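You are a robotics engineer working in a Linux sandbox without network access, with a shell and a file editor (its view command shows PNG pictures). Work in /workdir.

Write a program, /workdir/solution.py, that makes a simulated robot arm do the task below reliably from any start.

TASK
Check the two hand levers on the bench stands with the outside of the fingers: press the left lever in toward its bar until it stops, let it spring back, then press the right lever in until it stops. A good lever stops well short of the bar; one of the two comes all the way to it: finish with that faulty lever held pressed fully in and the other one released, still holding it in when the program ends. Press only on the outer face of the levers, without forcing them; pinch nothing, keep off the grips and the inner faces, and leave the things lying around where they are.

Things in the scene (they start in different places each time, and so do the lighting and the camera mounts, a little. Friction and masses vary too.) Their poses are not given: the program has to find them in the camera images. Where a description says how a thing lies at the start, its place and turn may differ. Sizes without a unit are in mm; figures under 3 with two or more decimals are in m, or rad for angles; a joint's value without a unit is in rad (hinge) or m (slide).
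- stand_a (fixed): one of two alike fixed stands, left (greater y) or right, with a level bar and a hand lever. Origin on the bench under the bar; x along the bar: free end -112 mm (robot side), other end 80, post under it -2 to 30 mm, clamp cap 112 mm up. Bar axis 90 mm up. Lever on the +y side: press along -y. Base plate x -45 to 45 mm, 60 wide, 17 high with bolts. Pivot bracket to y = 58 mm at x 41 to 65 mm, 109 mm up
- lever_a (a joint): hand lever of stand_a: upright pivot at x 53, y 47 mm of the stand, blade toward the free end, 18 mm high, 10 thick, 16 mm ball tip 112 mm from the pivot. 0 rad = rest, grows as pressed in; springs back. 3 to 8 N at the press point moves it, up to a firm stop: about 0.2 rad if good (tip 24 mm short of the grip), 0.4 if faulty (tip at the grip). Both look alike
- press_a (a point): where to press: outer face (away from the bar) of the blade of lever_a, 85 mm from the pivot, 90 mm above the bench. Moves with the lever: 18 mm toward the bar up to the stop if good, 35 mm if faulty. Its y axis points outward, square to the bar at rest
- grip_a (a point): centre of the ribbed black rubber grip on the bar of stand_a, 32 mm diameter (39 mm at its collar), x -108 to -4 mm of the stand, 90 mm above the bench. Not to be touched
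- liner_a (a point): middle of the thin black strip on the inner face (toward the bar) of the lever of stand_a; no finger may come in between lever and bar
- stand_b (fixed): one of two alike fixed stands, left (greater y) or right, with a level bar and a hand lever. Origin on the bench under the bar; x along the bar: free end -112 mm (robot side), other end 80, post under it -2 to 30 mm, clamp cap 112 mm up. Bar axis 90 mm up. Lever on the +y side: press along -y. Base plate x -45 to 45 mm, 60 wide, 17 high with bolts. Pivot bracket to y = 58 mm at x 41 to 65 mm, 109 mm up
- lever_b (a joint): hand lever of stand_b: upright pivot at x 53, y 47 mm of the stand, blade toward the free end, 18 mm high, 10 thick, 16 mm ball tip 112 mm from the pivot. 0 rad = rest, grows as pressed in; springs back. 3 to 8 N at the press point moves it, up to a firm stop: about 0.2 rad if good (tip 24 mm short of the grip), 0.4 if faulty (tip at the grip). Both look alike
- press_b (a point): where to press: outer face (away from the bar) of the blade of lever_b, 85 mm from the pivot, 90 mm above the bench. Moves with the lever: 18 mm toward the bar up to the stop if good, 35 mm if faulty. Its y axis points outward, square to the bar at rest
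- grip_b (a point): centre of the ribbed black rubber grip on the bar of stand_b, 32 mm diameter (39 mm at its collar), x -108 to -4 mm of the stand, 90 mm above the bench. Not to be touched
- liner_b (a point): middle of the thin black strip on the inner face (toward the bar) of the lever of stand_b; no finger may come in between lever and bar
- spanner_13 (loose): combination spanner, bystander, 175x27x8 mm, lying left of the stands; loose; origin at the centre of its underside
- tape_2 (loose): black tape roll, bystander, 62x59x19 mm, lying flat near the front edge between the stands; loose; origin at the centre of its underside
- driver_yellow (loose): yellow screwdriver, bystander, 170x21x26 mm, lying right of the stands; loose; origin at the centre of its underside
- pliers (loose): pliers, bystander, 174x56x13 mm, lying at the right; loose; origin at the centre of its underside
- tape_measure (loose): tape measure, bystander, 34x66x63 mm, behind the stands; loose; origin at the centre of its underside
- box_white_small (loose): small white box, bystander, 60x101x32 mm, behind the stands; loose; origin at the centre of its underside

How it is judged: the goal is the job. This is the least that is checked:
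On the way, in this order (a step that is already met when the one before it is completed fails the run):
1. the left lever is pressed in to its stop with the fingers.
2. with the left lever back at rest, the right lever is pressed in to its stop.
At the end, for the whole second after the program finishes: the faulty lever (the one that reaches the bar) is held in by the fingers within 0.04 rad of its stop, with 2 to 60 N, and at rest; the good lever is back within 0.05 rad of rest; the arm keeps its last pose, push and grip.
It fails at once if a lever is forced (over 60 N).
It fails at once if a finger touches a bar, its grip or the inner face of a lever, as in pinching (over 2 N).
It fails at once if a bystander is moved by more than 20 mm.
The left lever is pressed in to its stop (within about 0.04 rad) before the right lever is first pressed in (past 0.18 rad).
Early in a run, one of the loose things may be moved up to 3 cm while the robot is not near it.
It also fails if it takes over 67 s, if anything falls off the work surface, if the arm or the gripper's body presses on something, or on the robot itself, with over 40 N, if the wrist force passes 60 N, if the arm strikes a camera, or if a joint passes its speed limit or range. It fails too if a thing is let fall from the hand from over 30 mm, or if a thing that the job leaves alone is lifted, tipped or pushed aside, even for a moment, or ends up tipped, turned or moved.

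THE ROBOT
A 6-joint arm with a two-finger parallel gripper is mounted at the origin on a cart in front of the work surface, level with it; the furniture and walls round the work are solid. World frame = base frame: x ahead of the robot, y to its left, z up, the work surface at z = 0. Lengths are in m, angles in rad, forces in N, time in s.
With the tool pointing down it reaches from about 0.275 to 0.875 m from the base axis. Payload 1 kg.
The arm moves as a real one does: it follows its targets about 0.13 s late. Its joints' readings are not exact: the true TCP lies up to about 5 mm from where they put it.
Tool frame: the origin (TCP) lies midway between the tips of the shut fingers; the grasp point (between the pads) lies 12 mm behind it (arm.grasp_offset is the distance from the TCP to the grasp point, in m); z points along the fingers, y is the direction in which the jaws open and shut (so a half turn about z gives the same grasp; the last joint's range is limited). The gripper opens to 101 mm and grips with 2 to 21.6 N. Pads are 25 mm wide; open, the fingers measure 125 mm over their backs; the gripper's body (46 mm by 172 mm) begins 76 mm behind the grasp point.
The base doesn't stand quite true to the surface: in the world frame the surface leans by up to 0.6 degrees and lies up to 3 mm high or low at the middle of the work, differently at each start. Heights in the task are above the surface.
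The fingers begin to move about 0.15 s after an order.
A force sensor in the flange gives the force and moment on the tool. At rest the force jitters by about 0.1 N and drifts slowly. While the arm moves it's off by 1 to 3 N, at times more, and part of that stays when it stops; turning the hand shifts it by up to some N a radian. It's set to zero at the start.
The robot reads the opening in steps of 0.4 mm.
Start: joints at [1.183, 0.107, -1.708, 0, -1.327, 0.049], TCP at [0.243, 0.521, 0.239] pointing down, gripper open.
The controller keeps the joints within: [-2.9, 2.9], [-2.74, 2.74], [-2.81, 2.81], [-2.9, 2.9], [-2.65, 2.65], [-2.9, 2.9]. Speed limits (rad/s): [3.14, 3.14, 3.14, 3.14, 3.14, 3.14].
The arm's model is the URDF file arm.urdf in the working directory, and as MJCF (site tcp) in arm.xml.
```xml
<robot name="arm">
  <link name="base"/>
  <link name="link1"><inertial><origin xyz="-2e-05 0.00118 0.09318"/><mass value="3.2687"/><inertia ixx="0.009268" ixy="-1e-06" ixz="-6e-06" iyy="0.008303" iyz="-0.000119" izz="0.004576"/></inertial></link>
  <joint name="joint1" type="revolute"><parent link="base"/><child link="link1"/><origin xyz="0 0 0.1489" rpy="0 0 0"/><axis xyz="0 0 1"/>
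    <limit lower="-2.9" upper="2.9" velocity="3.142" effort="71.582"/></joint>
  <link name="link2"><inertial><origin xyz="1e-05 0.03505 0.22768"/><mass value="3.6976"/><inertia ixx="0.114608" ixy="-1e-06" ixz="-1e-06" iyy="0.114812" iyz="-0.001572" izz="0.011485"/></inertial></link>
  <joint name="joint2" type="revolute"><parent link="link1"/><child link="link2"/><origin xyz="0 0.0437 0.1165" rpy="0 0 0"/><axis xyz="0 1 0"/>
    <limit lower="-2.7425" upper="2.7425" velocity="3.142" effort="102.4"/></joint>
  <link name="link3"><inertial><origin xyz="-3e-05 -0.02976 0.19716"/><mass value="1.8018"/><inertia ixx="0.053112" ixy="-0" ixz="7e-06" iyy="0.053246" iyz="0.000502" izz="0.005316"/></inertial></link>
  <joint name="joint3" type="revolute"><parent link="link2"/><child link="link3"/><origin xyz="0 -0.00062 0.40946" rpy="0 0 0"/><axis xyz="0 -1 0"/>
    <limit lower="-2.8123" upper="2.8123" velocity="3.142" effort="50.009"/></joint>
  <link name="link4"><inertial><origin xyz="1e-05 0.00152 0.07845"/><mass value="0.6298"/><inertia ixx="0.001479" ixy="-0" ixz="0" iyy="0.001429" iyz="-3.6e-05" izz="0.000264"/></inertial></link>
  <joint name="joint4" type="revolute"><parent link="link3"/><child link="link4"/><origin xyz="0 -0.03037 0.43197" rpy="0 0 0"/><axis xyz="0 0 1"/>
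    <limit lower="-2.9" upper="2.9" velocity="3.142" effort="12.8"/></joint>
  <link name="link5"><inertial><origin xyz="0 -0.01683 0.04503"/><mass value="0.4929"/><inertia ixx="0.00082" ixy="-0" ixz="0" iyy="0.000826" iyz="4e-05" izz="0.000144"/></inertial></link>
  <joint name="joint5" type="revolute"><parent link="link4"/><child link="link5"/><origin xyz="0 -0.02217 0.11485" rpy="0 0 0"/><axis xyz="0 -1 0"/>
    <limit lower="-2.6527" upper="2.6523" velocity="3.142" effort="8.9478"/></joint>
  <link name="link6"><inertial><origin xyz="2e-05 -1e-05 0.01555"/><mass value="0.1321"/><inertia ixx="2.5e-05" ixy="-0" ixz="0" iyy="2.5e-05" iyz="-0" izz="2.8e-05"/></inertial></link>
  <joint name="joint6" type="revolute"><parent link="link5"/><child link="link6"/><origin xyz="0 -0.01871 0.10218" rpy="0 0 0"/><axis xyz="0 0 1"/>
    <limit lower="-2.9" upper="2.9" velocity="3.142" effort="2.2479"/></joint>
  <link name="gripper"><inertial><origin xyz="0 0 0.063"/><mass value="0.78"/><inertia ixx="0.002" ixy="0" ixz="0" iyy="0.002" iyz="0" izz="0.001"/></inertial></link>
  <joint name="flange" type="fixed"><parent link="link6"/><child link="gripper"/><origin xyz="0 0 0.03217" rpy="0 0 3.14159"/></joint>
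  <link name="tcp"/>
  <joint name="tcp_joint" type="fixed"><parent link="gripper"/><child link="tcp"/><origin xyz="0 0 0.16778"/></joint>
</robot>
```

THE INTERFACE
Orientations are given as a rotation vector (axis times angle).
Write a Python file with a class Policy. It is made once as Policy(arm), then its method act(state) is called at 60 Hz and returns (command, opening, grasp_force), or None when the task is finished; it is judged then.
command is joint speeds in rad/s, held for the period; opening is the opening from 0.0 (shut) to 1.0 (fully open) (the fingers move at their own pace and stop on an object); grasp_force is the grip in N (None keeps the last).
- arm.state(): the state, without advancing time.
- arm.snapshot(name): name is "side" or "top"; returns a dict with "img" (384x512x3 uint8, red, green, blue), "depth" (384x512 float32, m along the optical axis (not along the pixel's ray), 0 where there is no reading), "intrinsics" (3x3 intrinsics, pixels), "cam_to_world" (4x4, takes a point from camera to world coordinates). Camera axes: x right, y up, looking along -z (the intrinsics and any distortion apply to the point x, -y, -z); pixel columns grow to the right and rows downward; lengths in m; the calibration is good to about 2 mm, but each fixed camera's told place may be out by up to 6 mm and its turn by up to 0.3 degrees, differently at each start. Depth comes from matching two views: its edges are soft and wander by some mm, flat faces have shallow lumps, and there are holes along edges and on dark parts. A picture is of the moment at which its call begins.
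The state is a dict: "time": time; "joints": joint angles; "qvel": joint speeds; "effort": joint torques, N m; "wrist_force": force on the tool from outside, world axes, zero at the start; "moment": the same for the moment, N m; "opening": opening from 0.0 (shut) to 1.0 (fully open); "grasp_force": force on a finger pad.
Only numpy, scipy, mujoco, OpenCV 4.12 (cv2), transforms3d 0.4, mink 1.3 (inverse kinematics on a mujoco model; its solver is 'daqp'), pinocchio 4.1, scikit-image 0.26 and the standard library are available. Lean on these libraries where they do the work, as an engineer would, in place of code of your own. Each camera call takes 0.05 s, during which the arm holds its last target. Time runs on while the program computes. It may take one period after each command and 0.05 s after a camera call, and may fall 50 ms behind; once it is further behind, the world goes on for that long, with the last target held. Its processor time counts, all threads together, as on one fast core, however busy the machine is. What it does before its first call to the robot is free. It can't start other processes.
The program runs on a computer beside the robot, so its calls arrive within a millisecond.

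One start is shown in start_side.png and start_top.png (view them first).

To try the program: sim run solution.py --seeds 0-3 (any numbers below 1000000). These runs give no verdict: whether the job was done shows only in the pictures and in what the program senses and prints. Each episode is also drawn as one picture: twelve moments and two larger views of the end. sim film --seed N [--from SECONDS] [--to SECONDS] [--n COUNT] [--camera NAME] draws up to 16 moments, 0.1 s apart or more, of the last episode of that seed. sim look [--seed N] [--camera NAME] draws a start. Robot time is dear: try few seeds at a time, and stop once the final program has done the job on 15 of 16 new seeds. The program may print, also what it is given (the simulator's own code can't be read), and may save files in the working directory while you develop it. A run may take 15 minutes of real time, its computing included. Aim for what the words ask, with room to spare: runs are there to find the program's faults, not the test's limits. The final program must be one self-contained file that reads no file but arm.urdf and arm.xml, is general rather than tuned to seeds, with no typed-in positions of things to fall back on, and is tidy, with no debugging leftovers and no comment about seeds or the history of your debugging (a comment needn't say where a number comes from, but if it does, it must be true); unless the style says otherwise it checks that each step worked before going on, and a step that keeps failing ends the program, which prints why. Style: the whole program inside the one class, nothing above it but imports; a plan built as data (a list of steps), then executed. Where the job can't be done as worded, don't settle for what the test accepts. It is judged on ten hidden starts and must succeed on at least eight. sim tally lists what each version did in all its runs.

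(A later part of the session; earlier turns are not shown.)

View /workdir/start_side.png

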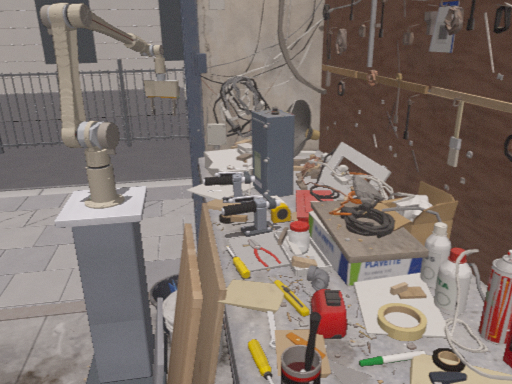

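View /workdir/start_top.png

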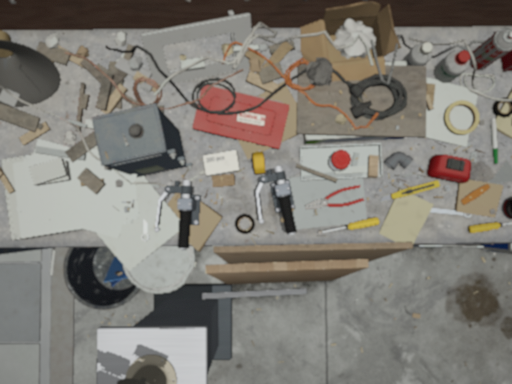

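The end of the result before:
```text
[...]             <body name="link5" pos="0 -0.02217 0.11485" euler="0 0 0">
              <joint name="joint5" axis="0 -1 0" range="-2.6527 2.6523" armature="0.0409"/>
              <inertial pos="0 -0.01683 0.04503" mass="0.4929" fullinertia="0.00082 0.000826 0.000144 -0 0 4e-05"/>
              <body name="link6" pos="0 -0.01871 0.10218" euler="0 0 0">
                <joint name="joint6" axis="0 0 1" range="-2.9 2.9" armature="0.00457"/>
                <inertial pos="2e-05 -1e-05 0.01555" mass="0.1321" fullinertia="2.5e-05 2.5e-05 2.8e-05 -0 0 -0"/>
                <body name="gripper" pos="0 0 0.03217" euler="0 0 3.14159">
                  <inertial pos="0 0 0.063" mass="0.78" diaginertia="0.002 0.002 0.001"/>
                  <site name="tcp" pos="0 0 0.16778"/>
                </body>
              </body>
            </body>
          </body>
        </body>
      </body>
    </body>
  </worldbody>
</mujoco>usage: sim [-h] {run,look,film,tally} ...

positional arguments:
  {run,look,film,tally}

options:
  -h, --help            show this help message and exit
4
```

```bash
cd /workdir; sim run --help; sim look --help; sim film --help; ls pics; mkdir -p dev; cat > dev/cap.py <<'E'
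import numpy as np, pickle, time
class Policy:
    def __init__(s, arm):
        s.arm=arm
        d={n:[arm.snapshot(n) for _ in range(3)] for n in ("top","side")}
        d['state']=arm.state()
        print(d['state'], [a for a in dir(arm) if not a.startswith('_')], arm.grasp_offset)
        pickle.dump(d,open('/workdir/dev/cap_%d.pkl'%int(time.time()*1000),'wb'))
    def act(s,st): return None
E
sim run dev/cap.py --seeds 0-5; ls dev pics
```

```text
usage: sim run [-h] [--seeds SEEDS] [--film] program

positional arguments:
  program

options:
  -h, --help     show this help message and exit
  --seeds SEEDS
  --film
usage: sim look [-h] [--seed SEED] [--camera CAMERA]

options:
  -h, --help       show this help message and exit
  --seed SEED
  --camera CAMERA
usage: sim film [-h] [--seed SEED] [--from START] [--to STOP] [--n N]
                [--camera CAMERA]

options:
  -h, --help       show this help message and exit
  --seed SEED
  --from START
  --to STOP
  --n N
  --camera CAMERA
seed 0: ran (1.6 s)
  peaks (forces smoothed over 0.04 s; joint_speed as a share of its limit): {'wrist_N': 0.15, 'joint_speed': 0.0}
  printed:
    {'time': 0.3, 'joints': array([ 1.18301026,  0.10682443, -1.7076188 ,  0.00261215, -1.32765485,
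            0.04900371]), 'qvel': array([-1.43341695e-03,  2.90045435e-03, -5.33853085e-04,  6.34673031e-05,
           -5.23034619e-04, -8.60466016e-04]), 'effort': array([ -0.09624857, -17.47223294,  14.63755333,  -0.59802751,
            -0.05999237,  -0.04850603]), 'wrist_force': array([-0.28815378, -0.12151511, -0.06665994]), 'moment': array([-0.01054074,  0.00916172,  0.00983727]), 'grasp_force': 0.0, 'opening': 0.9986896962477666} ['Unreachable', 'grasp_offset', 'snapshot', 'state'] 0.0115
seed 1: ran (1.6 s)
  peaks (forces smoothed over 0.04 s; joint_speed as a share of its limit): {'wrist_N': 0.37, 'joint_speed': 0.0}
  printed:
    {'time': 0.3, 'joints': array([ 1.18308215,  0.11656753, -1.70784912,  0.0027921 , -1.32715379,
            0.04901412]), 'qvel': array([-0.00131651,  0.00583136, -0.005417  , -0.00169714,  0.00220863,
           -0.00074602]), 'effort': array([-1.31687645e-01, -1.63651042e+01,  1.43334896e+01, -5.26855124e-01,
           -6.81443750e-03, -5.53474218e-02]), 'wrist_force': array([-0.19019197,  0.27576725, -0.28718202]), 'moment': array([ 0.00166282, -0.00223834, -0.00852868]), 'grasp_force': 0.0, 'opening': 0.9986896962477666} ['Unreachable', 'grasp_offset', 'snapshot', 'state'] 0.0115
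seed 2: ran (1.6 s)
  peaks (forces smoothed over 0.04 s; joint_speed as a share of its limit): {'wrist_N': 0.36, 'joint_speed': 0.0}
  printed:
    {'time': 0.3, 'joints': array([ 1.18297206,  0.11672345, -1.70788777,  0.00265187, -1.32706308,
            0.04901491]), 'qvel': array([-0.00234733,  0.00578577, -0.00628788, -0.00232714,  0.00227958,
           -0.00253757]), 'effort': array([ 1.59685697e-02, -1.66388782e+01,  1.43199778e+01, -5.17571171e-01,
           -6.02226633e-02, -8.13525191e-02]), 'wrist_force': array([-0.12296874, -0.18994751, -0.46573861]), 'moment': array([-0.00324003,  0.01580896, -0.00232074]), 'grasp_force': 0.0, 'opening': 0.9986896962477666} ['Unreachable', 'grasp_offset', 'snapshot', 'state'] 0.0115
seed 3: ran (1.6 s)
  peaks (forces smoothed over 0.04 s; joint_speed as a share of its limit): {'wrist_N': 0.12, 'joint_speed': 0.0}
  printed:
    {'time': 0.3, 'joints': array([ 1.18287178,  0.10680415, -1.70762917,  0.00254855, -1.32709831,
            0.0490332 ]), 'qvel': array([-0.00323733, -0.00036165,  0.00021536, -0.00308728,  0.00118   ,
           -0.00077855]), 'effort': array([  0.25375846, -17.48054828,  14.66623768,  -0.45292677,
            -0.01984452,  -0.09335878]), 'wrist_force': array([-0.3065081 ,  0.16153102, -0.15326319]), 'moment': array([ 0.00557369,  0.01916075, -0.00205143]), 'grasp_force': 0.0, 'opening': 0.9986896962477666} ['Unreachable', 'grasp_offset', 'snapshot', 'state'] 0.0115
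seed 4: ran (1.6 s)
  peaks (forces smoothed over 0.04 s; joint_speed as a share of its limit): {'wrist_N': 0.37, 'joint_speed': 0.0}
  printed:
    {'time': 0.3, 'joints': array([ 1.18305569,  0.11658267, -1.70786995,  0.00275989, -1.32717603,
            0.04897703]), 'qvel': array([-0.00213324,  0.00657437, -0.00478442, -0.00258127,  0.00245386,
           -0.00112984]), 'effort': array([ -0.15066944, -16.44370681,  14.30470186,  -0.63059614,
             0.02889175,  -0.02425802]), 'wrist_force': array([ 0.38353464, -0.36456597,  0.03048933]), 'moment': array([-0.01006067,  0.00190739, -0.00135869]), 'grasp_force': 0.0, 'opening': 0.9986896962477666} ['Unreachable', 'grasp_offset', 'snapshot', 'state'] 0.0115
seed 5: ran (1.6 s)
  peaks (forces smoothed over 0.04 s; joint_speed as a share of its limit): {'wrist_N': 0.16, 'joint_speed': 0.0}
  printed:
    {'time': 0.3, 'joints': array([ 1.18301666,  0.10680316, -1.707622  ,  0.00264468, -1.32763168,
            0.04900405]), 'qvel': array([-0.00364621, -0.00093988,  0.00244774, -0.00415898, -0.00010845,
            0.00168258]), 'effort': array([ 2.18306060e-02, -1.75930430e+01,  1.45412597e+01, -4.61071532e-01,
           -5.43135344e-04, -1.50456819e-02]), 'wrist_force': array([-0.07571773, -0.10300997, -0.03567391]), 'moment': array([-0.01508508, -0.00525641,  0.00194278]), 'grasp_force': 0.0, 'opening': 0.9986896962477666} ['Unreachable', 'grasp_offset', 'snapshot', 'state'] 0.0115
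6 run
dev:
cap.py
cap_1799213372197.pkl
cap_1799213372204.pkl
cap_1799213372467.pkl
cap_1799213374295.pkl
cap_1799213379193.pkl
cap_1799213379242.pkl

pics:
```

```bash
cd /workdir; cat > dev/view.py <<'E'
import numpy as np, pickle, glob, cv2
np.set_printoptions(precision=4,suppress=True)
fs=sorted(glob.glob('dev/cap_*.pkl'))
rows=[];rs=[]
for f in fs:
    d=pickle.load(open(f,'rb'))
    t=d['top'][0]; s=d['side'][0]
    if f in fs[:2]:
        print(t.keys(),t['intrinsics'],t['cam_to_world'],s['intrinsics'],s['cam_to_world'],sep='\n')
        print(np.abs(d['top'][0]['depth']-d['top'][1]['depth'])[150:250,150:300].mean())
    def h(t):
        K=t['intrinsics'];T=t['cam_to_world'];D=t['depth']
        v,u=np.mgrid[:384,:512]
        P=np.stack([(u-K[0,2])/K[0,0]*D,-(v-K[1,2])/K[1,1]*D,-D],-1)@T[:3,:3].T+T[:3,3]
        im=cv2.applyColorMap(np.clip((P[...,2]+.01)/.14*255,0,255).astype(np.uint8),cv2.COLORMAP_TURBO); im[D==0]=0
        return im
    c=lambda a:cv2.resize(a[135:265,120:340],None,fx=4,fy=4,interpolation=cv2.INTER_NEAREST)
    rows.append(np.hstack([c(t['img'][...,::-1]),c(h(t))]))
    c=lambda a:cv2.resize(a[150:270,170:330],None,fx=5,fy=5,interpolation=cv2.INTER_NEAREST)
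    rs.append(np.hstack([c(s['img'][...,::-1]),c(h(s))]))
cv2.imwrite('dev/a.png',np.vstack(rows[:3]));cv2.imwrite('dev/b.png',np.vstack(rows[3:]));cv2.imwrite('dev/c.png',np.vstack(rs[:3]))
E
python3 dev/view.py; sim look --seed 0 --camera xx
```

View /workdir/dev/a.png

View /workdir/dev/b.png

View /workdir/dev/c.png

```text
dict_keys(['img', 'depth', 'intrinsics', 'cam_to_world'])
[[476.8703   0.     265.9189]
 [  0.     476.8703 193.8366]
 [  0.       0.       1.    ]]
[[ 0.0027  0.9984 -0.0559  0.4618]
 [-1.      0.0025 -0.0042 -0.3439]
 [-0.0041  0.0559  0.9984  1.397 ]
 [ 0.      0.      0.      1.    ]]
[[433.8737   0.     250.1438]
 [  0.     433.8737 196.5124]
 [  0.       0.       1.    ]]
[[ 0.9858  0.0807 -0.1469  0.3116]
 [-0.1661  0.3505 -0.9217 -1.6553]
 [-0.0229  0.9331  0.3589  0.5896]
 [ 0.      0.      0.      1.    ]]
0.059108384
dict_keys(['img', 'depth', 'intrinsics', 'cam_to_world'])
[[476.8703   0.     265.9189]
 [  0.     476.8703 193.8366]
 [  0.       0.       1.    ]]
[[-0.0193  0.9995 -0.0232  0.4729]
 [-0.9998 -0.0191  0.0071 -0.3461]
 [ 0.0067  0.0233  0.9997  1.3901]
 [ 0.      0.      0.      1.    ]]
[[433.8737   0.     250.1438]
 [  0.     433.8737 196.5124]
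 [  0.       0.       1.    ]]
[[ 0.9882  0.0769 -0.1322  0.3342]
 [-0.1518  0.3881 -0.909  -1.6466]
 [-0.0186  0.9184  0.3952  0.6195]
 [ 0.      0.      0.      1.    ]]
0.0770578
refused: cameras: side, top
```

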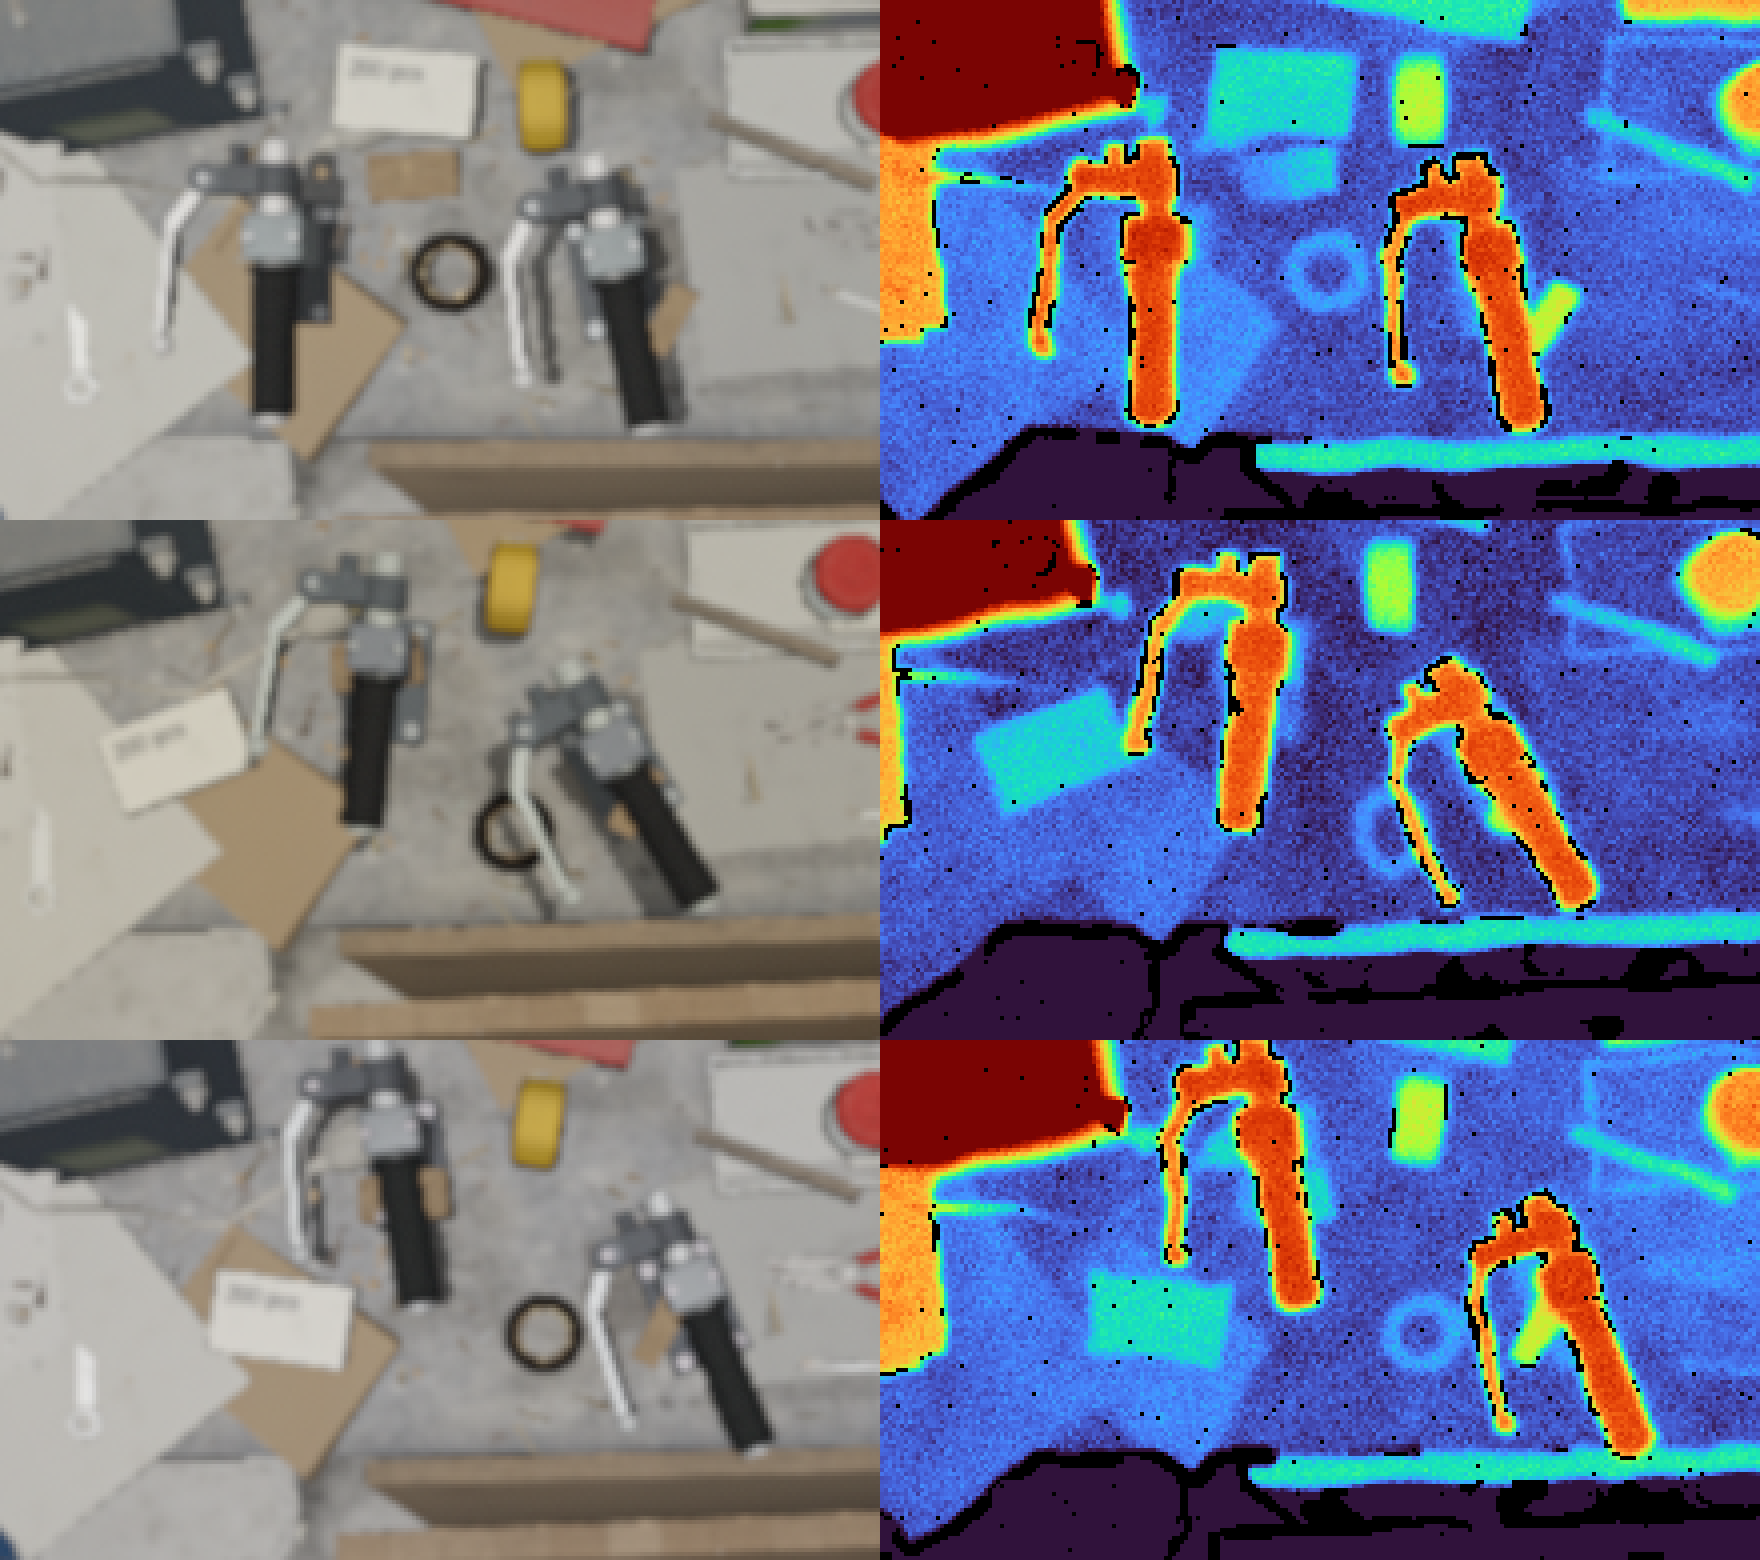

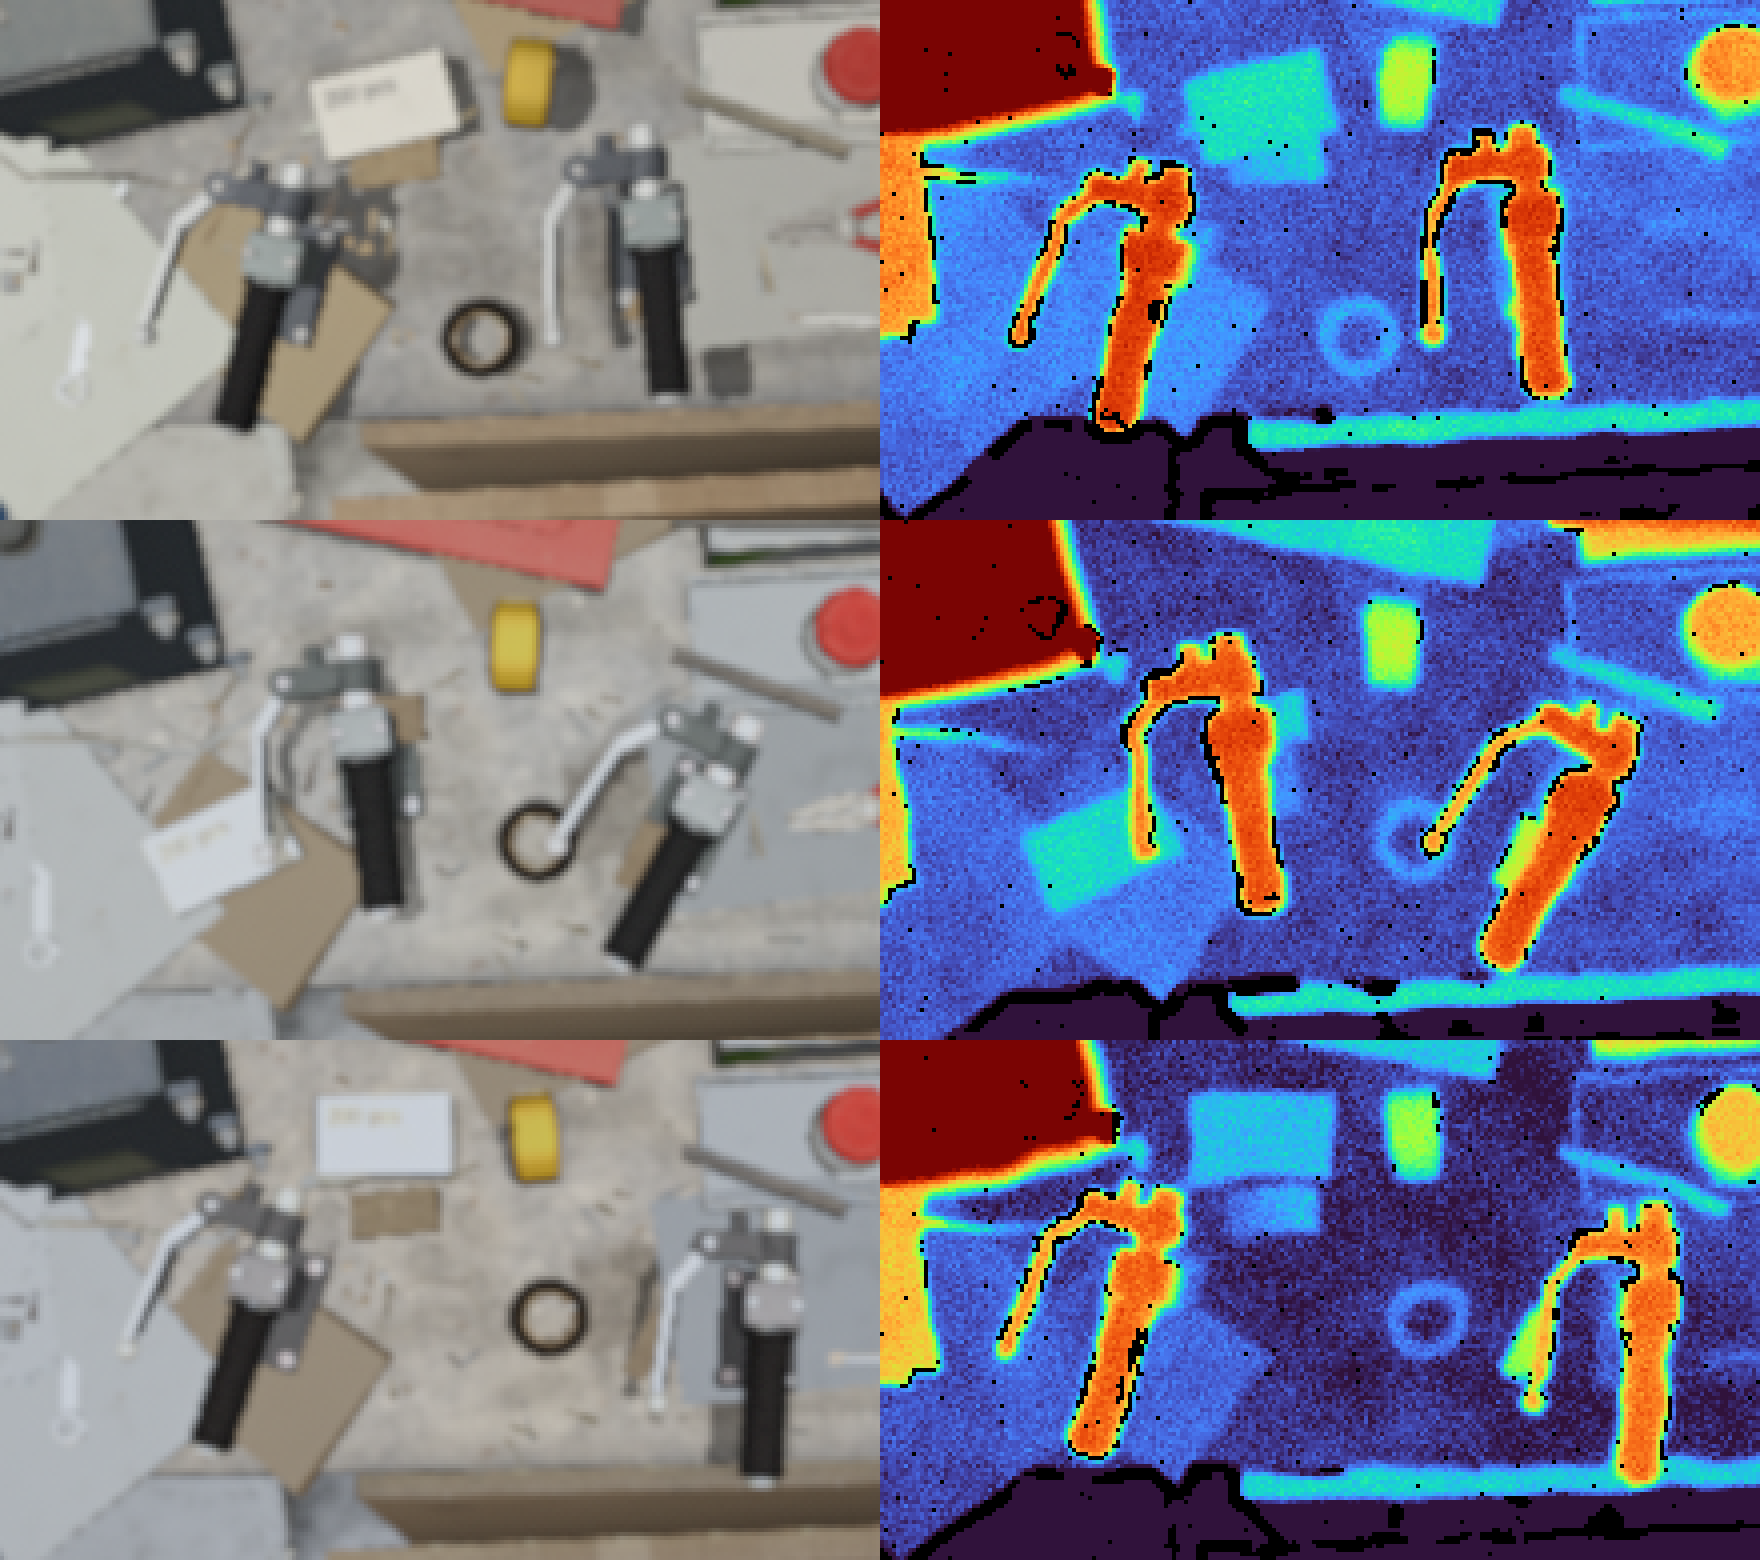

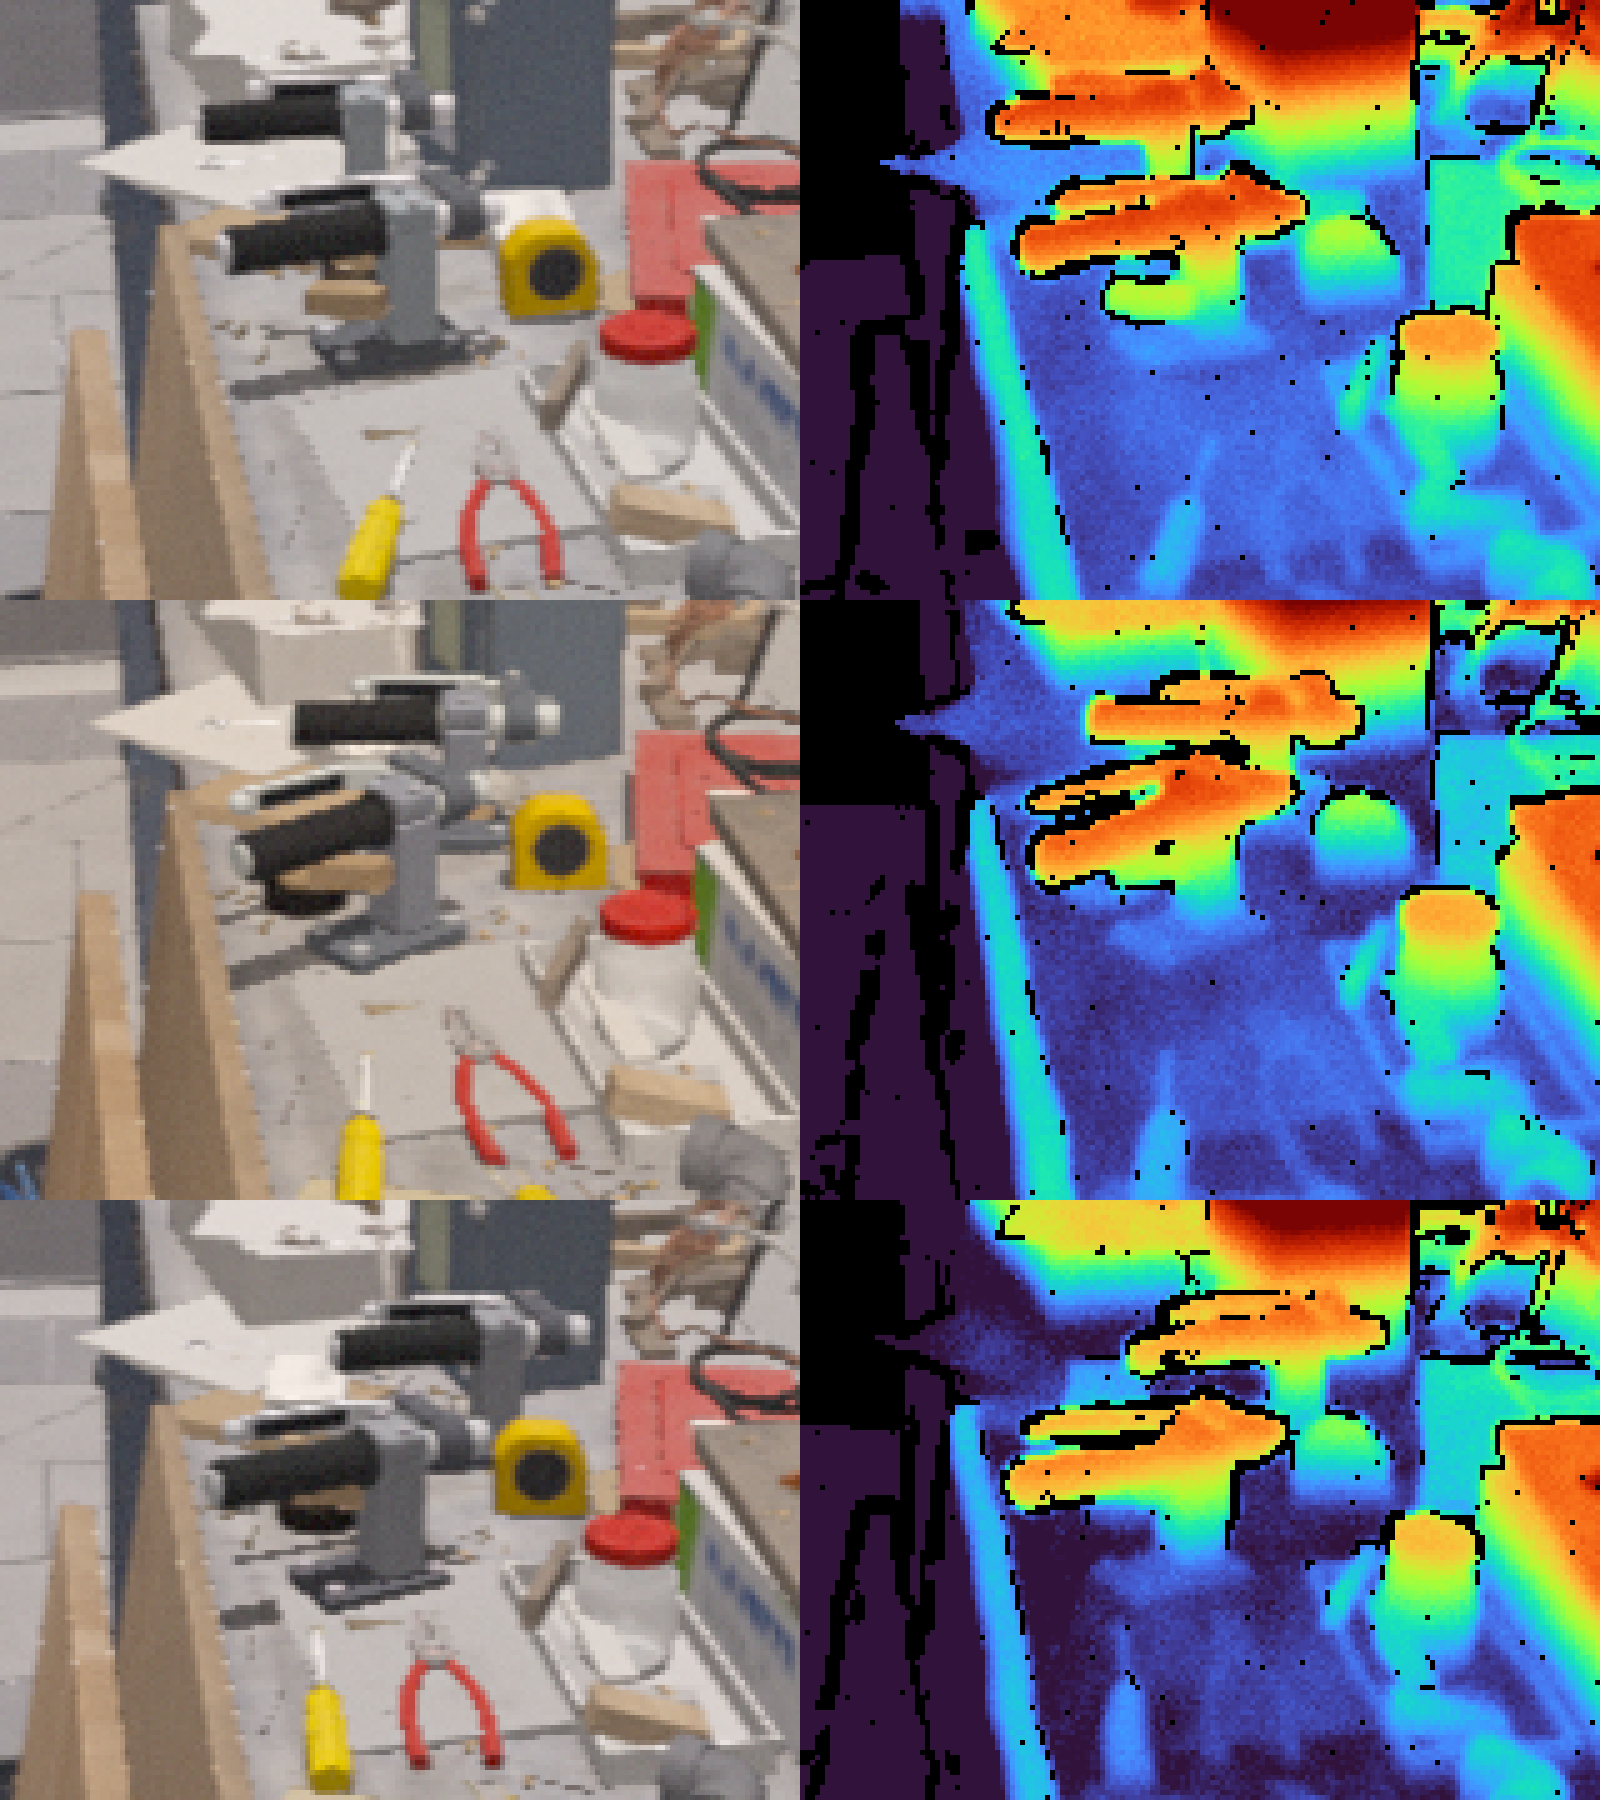

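```bash
cd /workdir; cat > dev/geo.py <<'E'
import numpy as np, pickle, glob, cv2
from scipy import ndimage as ni, optimize as op
np.set_printoptions(precision=4,suppress=True)
def cloud(shots):
    t=shots[0];K=t['intrinsics'];T=t['cam_to_world']
    D=np.stack([s['depth'] for s in shots]);n=(D>0).sum(0);D=D.sum(0)/np.maximum(n,1)
    v,u=np.mgrid[:384,:512]
    P=np.stack([(u-K[0,2])/K[0,0]*D,-(v-K[1,2])/K[1,1]*D,-D],-1)@T[:3,:3].T+T[:3,3]
    return P,n>0
if __name__=='__main__':
  import matplotlib; matplotlib.use('Agg'); import matplotlib.pyplot as pl
  fig,ax=pl.subplots(3,2,figsize=(18,18))
  for f,a in zip(sorted(glob.glob('dev/cap_*.pkl')),ax.flat):
    d=pickle.load(open(f,'rb'))
    Q=[]
    for c in ('side','top'):
        P,ok=cloud(d[c]);Q.append(P[ok])
    Q=np.vstack(Q);Q=Q[(Q[:,2]>.05)&(Q[:,2]<.5)];Q=Q[np.argsort(Q[:,2])]
    s=a.scatter(Q[:,1],Q[:,0],c=Q[:,2],s=4,cmap='turbo',vmin=0,vmax=.45);a.set_xlim(.4,-.6);a.set_ylim(.2,.9);a.set_aspect(1);a.grid()
  pl.colorbar(s);pl.tight_layout();pl.savefig('dev/a.png')
E
python3 dev/geo.py
```

```text
Traceback (most recent call last):
  File "/workdir/dev/geo.py", line 11, in <module>
    import matplotlib; matplotlib.use('Agg'); import matplotlib.pyplot as pl
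    ^^^^^^^^^^^^^^^^^
ModuleNotFoundError: No module named 'matplotlib'
```

```bash
cd /workdir; sed -i '/^if __name__/,$d' dev/geo.py; cat >> dev/geo.py <<'E'
if __name__=='__main__':
  ims=[]
  for f in sorted(glob.glob('dev/cap_*.pkl')):
    d=pickle.load(open(f,'rb'))
    Q=[]
    for c in ('side','top'):
        P,ok=cloud(d[c]);Q.append(P[ok])
    Q=np.vstack(Q);Q=Q[(Q[:,2]>.05)&(Q[:,2]<.5)];Q=Q[np.argsort(Q[:,2])]
    im=np.zeros((600,900,3),np.uint8)
    col=cv2.applyColorMap((Q[:,2]/.5*255).astype(np.uint8)[:,None],cv2.COLORMAP_TURBO)[:,0]
    for q,c in zip(Q,col): cv2.circle(im,(int((.4-q[1])*1000),int((.9-q[0])*1000)),1,c.tolist(),-1)
    im[::100]=128;im[:,::100]=128;ims.append(im)
    m=(Q[:,0]>.5)&(Q[:,0]<.8)&(abs(Q[:,1]-.05)<.15);print(np.percentile(Q[m,2],[90,99,100]))
  cv2.imwrite('dev/a.png',np.vstack([np.hstack(ims[i:i+2]) for i in (0,2,4)]))
E
python3 dev/geo.py
```

View /workdir/dev/a.png

```text
[0.3201 0.3362 0.3509]
[0.3134 0.327  0.343 ]
[0.3194 0.335  0.3484]
[0.3222 0.3377 0.3514]
[0.3143 0.33   0.3436]
[0.3131 0.3319 0.3454]
```

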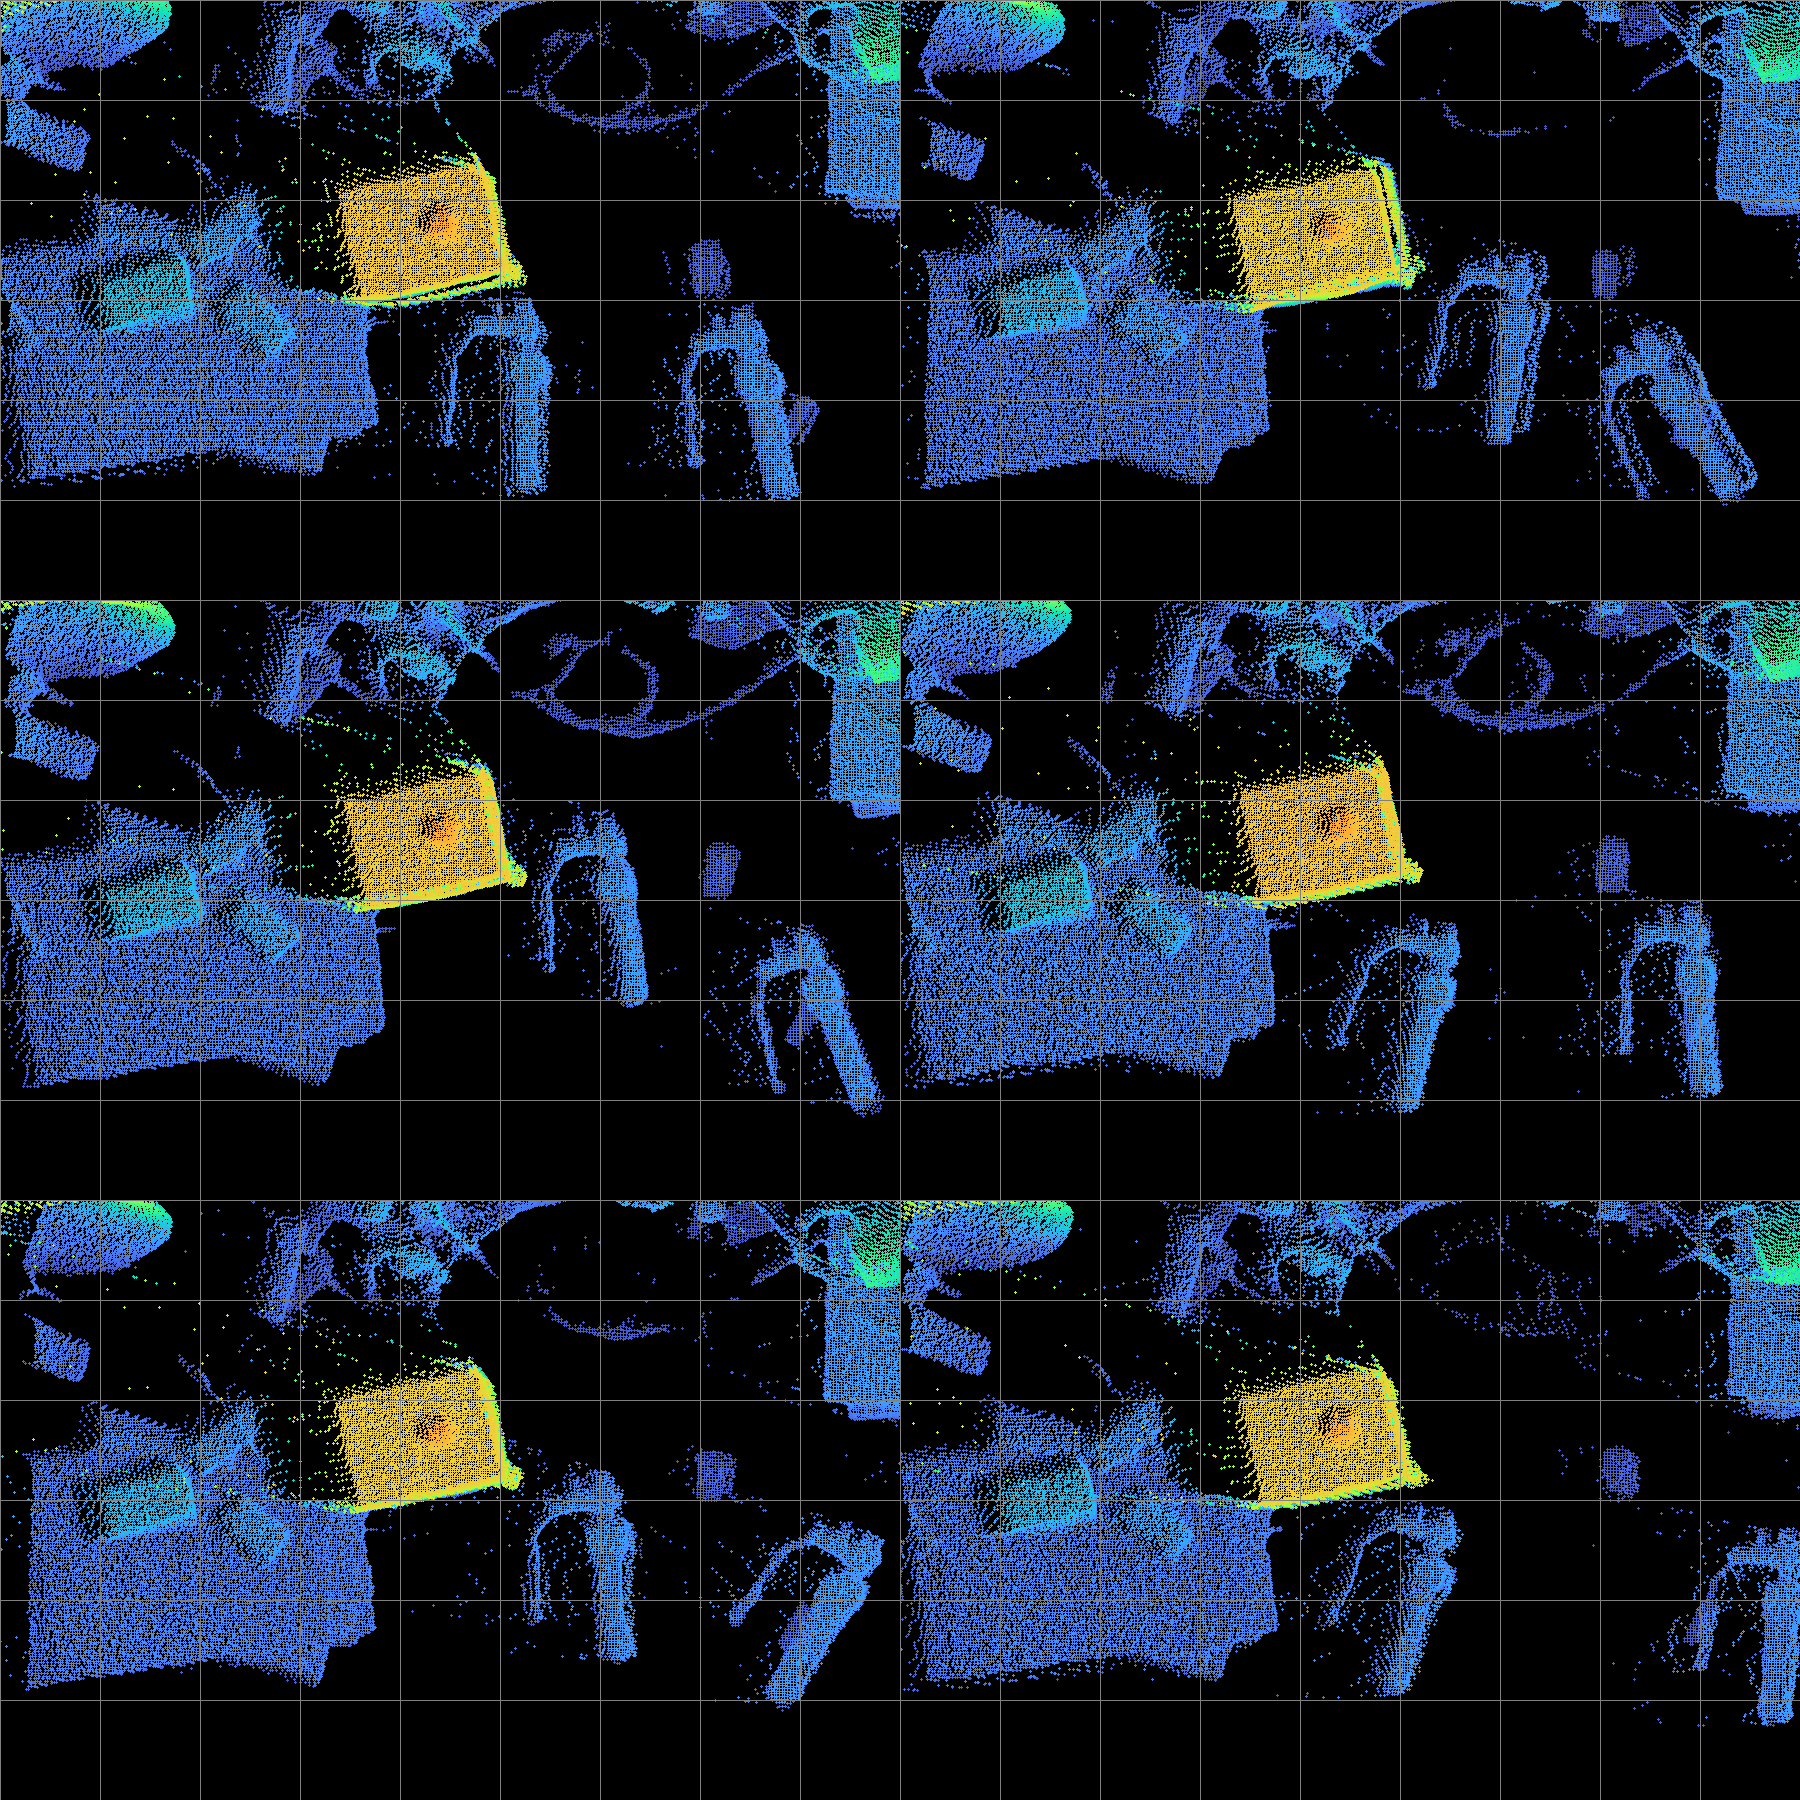

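```bash
cd /workdir; cat > dev/shape.py <<'E'
import sys; sys.path.insert(0,'dev')
from geo import *
allp=[]
for f in sorted(glob.glob('dev/cap_*.pkl')):
    d=pickle.load(open(f,'rb'));P,ok=cloud(d['top'])
    m=ok&(P[...,0]>.4)&(P[...,0]<.7)&(P[...,1]<0)&(P[...,1]>-.55)
    z0=np.percentile(P[m][:,2],30)
    m&=(P[...,2]>z0+.078)&(P[...,2]<z0+.125)&(P[...,0]<.69)
    L,n=ni.label(ni.binary_dilation(m))
    for i in range(1,n+1):
        Q=P[(L==i)&m]
        if len(Q)<700: continue
        best=None
        for a in np.radians(np.arange(-40,40,.25)):
            R=np.array([[np.cos(a),-np.sin(a)],[np.sin(a),np.cos(a)]]);q=Q[:,:2]@R
            h=np.histogram(q[:,1],np.arange(-1,1,.001))[0].astype(float);h=np.convolve(ni.gaussian_filter1d(h,3),np.ones(28),'same')
            if best is None or h.max()>best[0]: best=(h.max(),a,q,-1+h.argmax()*.001)
        _,a,q,y=best;q=q-[0,y];b=q[abs(q[:,1])<.01,0];lo,hi=np.percentile(b,[.5,99.5]);q[:,0]-=(lo+hi)/2+.016
        print(len(Q),np.degrees(a),hi-lo,z0,np.median(Q[(abs(q[:,1])<.006)&(q[:,0]<-.02),2]))
        allp.append(np.c_[q,Q[:,2]-z0])
A=np.vstack(allp);im=np.zeros((700,1200,3),np.uint8)
for q in A: cv2.circle(im,(int(650+q[0]*5000),int(550-q[1]*5000)),2,cv2.applyColorMap(np.uint8([[(q[2]-.075)/.05*255]]),cv2.COLORMAP_TURBO)[0,0].tolist(),-1)
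im[::50]=90;im[:,::50]=90;im[550]=255;im[:,650]=255
for x in np.arange(-.07,.045,.005):
    s=A[(abs(A[:,0]-x)<.0025)&(A[:,1]>.04)]
    if len(s):print('%.3f'%x,len(s),np.percentile(s[:,1],[10,50,90]))
g=cv2.resize(d['side'][0]['img'][30:130,110:210,::-1],(700,700),interpolation=cv2.INTER_CUBIC)
cv2.imwrite('dev/a.png',np.hstack([im,g]))
E
python3 dev/shape.py
```

View /workdir/dev/a.png

```text
983 0.5 0.19233520610097532 0.004470650078902816 0.10815757182928953
907 13.0 0.18586555082125655 0.004470650078902816 0.10589193520899531
925 -6.75 0.18326471274815304 0.00012160512560650489 0.10317102231702968
920 31.0 0.18499809015189123 0.00012160512560650489 0.10346806288904564
894 10.5 0.18505178667502103 0.0062483915271642765 0.1083894278236971
819 20.75 0.17600057360536797 0.0062483915271642765 0.10787239357384415
846 5.5 0.18405674398646987 0.005074802537172096 0.1058947340714036
913 -14.999999999999998 0.17570998400299953 0.005074802537172096 0.1095819713081817
961 6.25 0.1867860764081491 0.0017054154357648787 0.10377300306642301
947 -30.750000000000004 0.18698027934065775 0.0017054154357648787 0.10520343350648675
945 -17.75 0.1872937704898972 -0.0034802802564349866 0.10132685882591974
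807 -4.5 0.17006125595092308 -0.0034802802564349866 0.09789537746117616
-0.070 8 [0.0724 0.0755 0.0791]
-0.065 13 [0.074  0.0766 0.08  ]
-0.060 52 [0.073  0.0758 0.0807]
-0.055 55 [0.073  0.0758 0.0805]
-0.050 42 [0.074  0.0765 0.0819]
-0.045 56 [0.0737 0.0761 0.0815]
-0.040 57 [0.072  0.0752 0.0787]
-0.035 59 [0.0717 0.0743 0.0788]
-0.030 49 [0.0707 0.0735 0.0764]
-0.025 55 [0.07   0.0733 0.0767]
-0.020 54 [0.0698 0.0726 0.0774]
-0.015 58 [0.0698 0.0719 0.076 ]
-0.010 50 [0.0692 0.0711 0.0759]
-0.005 49 [0.0676 0.0707 0.0748]
0.000 50 [0.0679 0.0702 0.0735]
0.005 46 [0.0678 0.0703 0.0739]
0.010 48 [0.0665 0.0699 0.0741]
0.015 45 [0.0663 0.0698 0.074 ]
0.020 50 [0.0642 0.0696 0.073 ]
0.025 61 [0.0622 0.0668 0.0717]
0.030 71 [0.0534 0.063  0.0688]
0.035 77 [0.052  0.0589 0.0653]
0.040 81 [0.0432 0.0537 0.0596]
```

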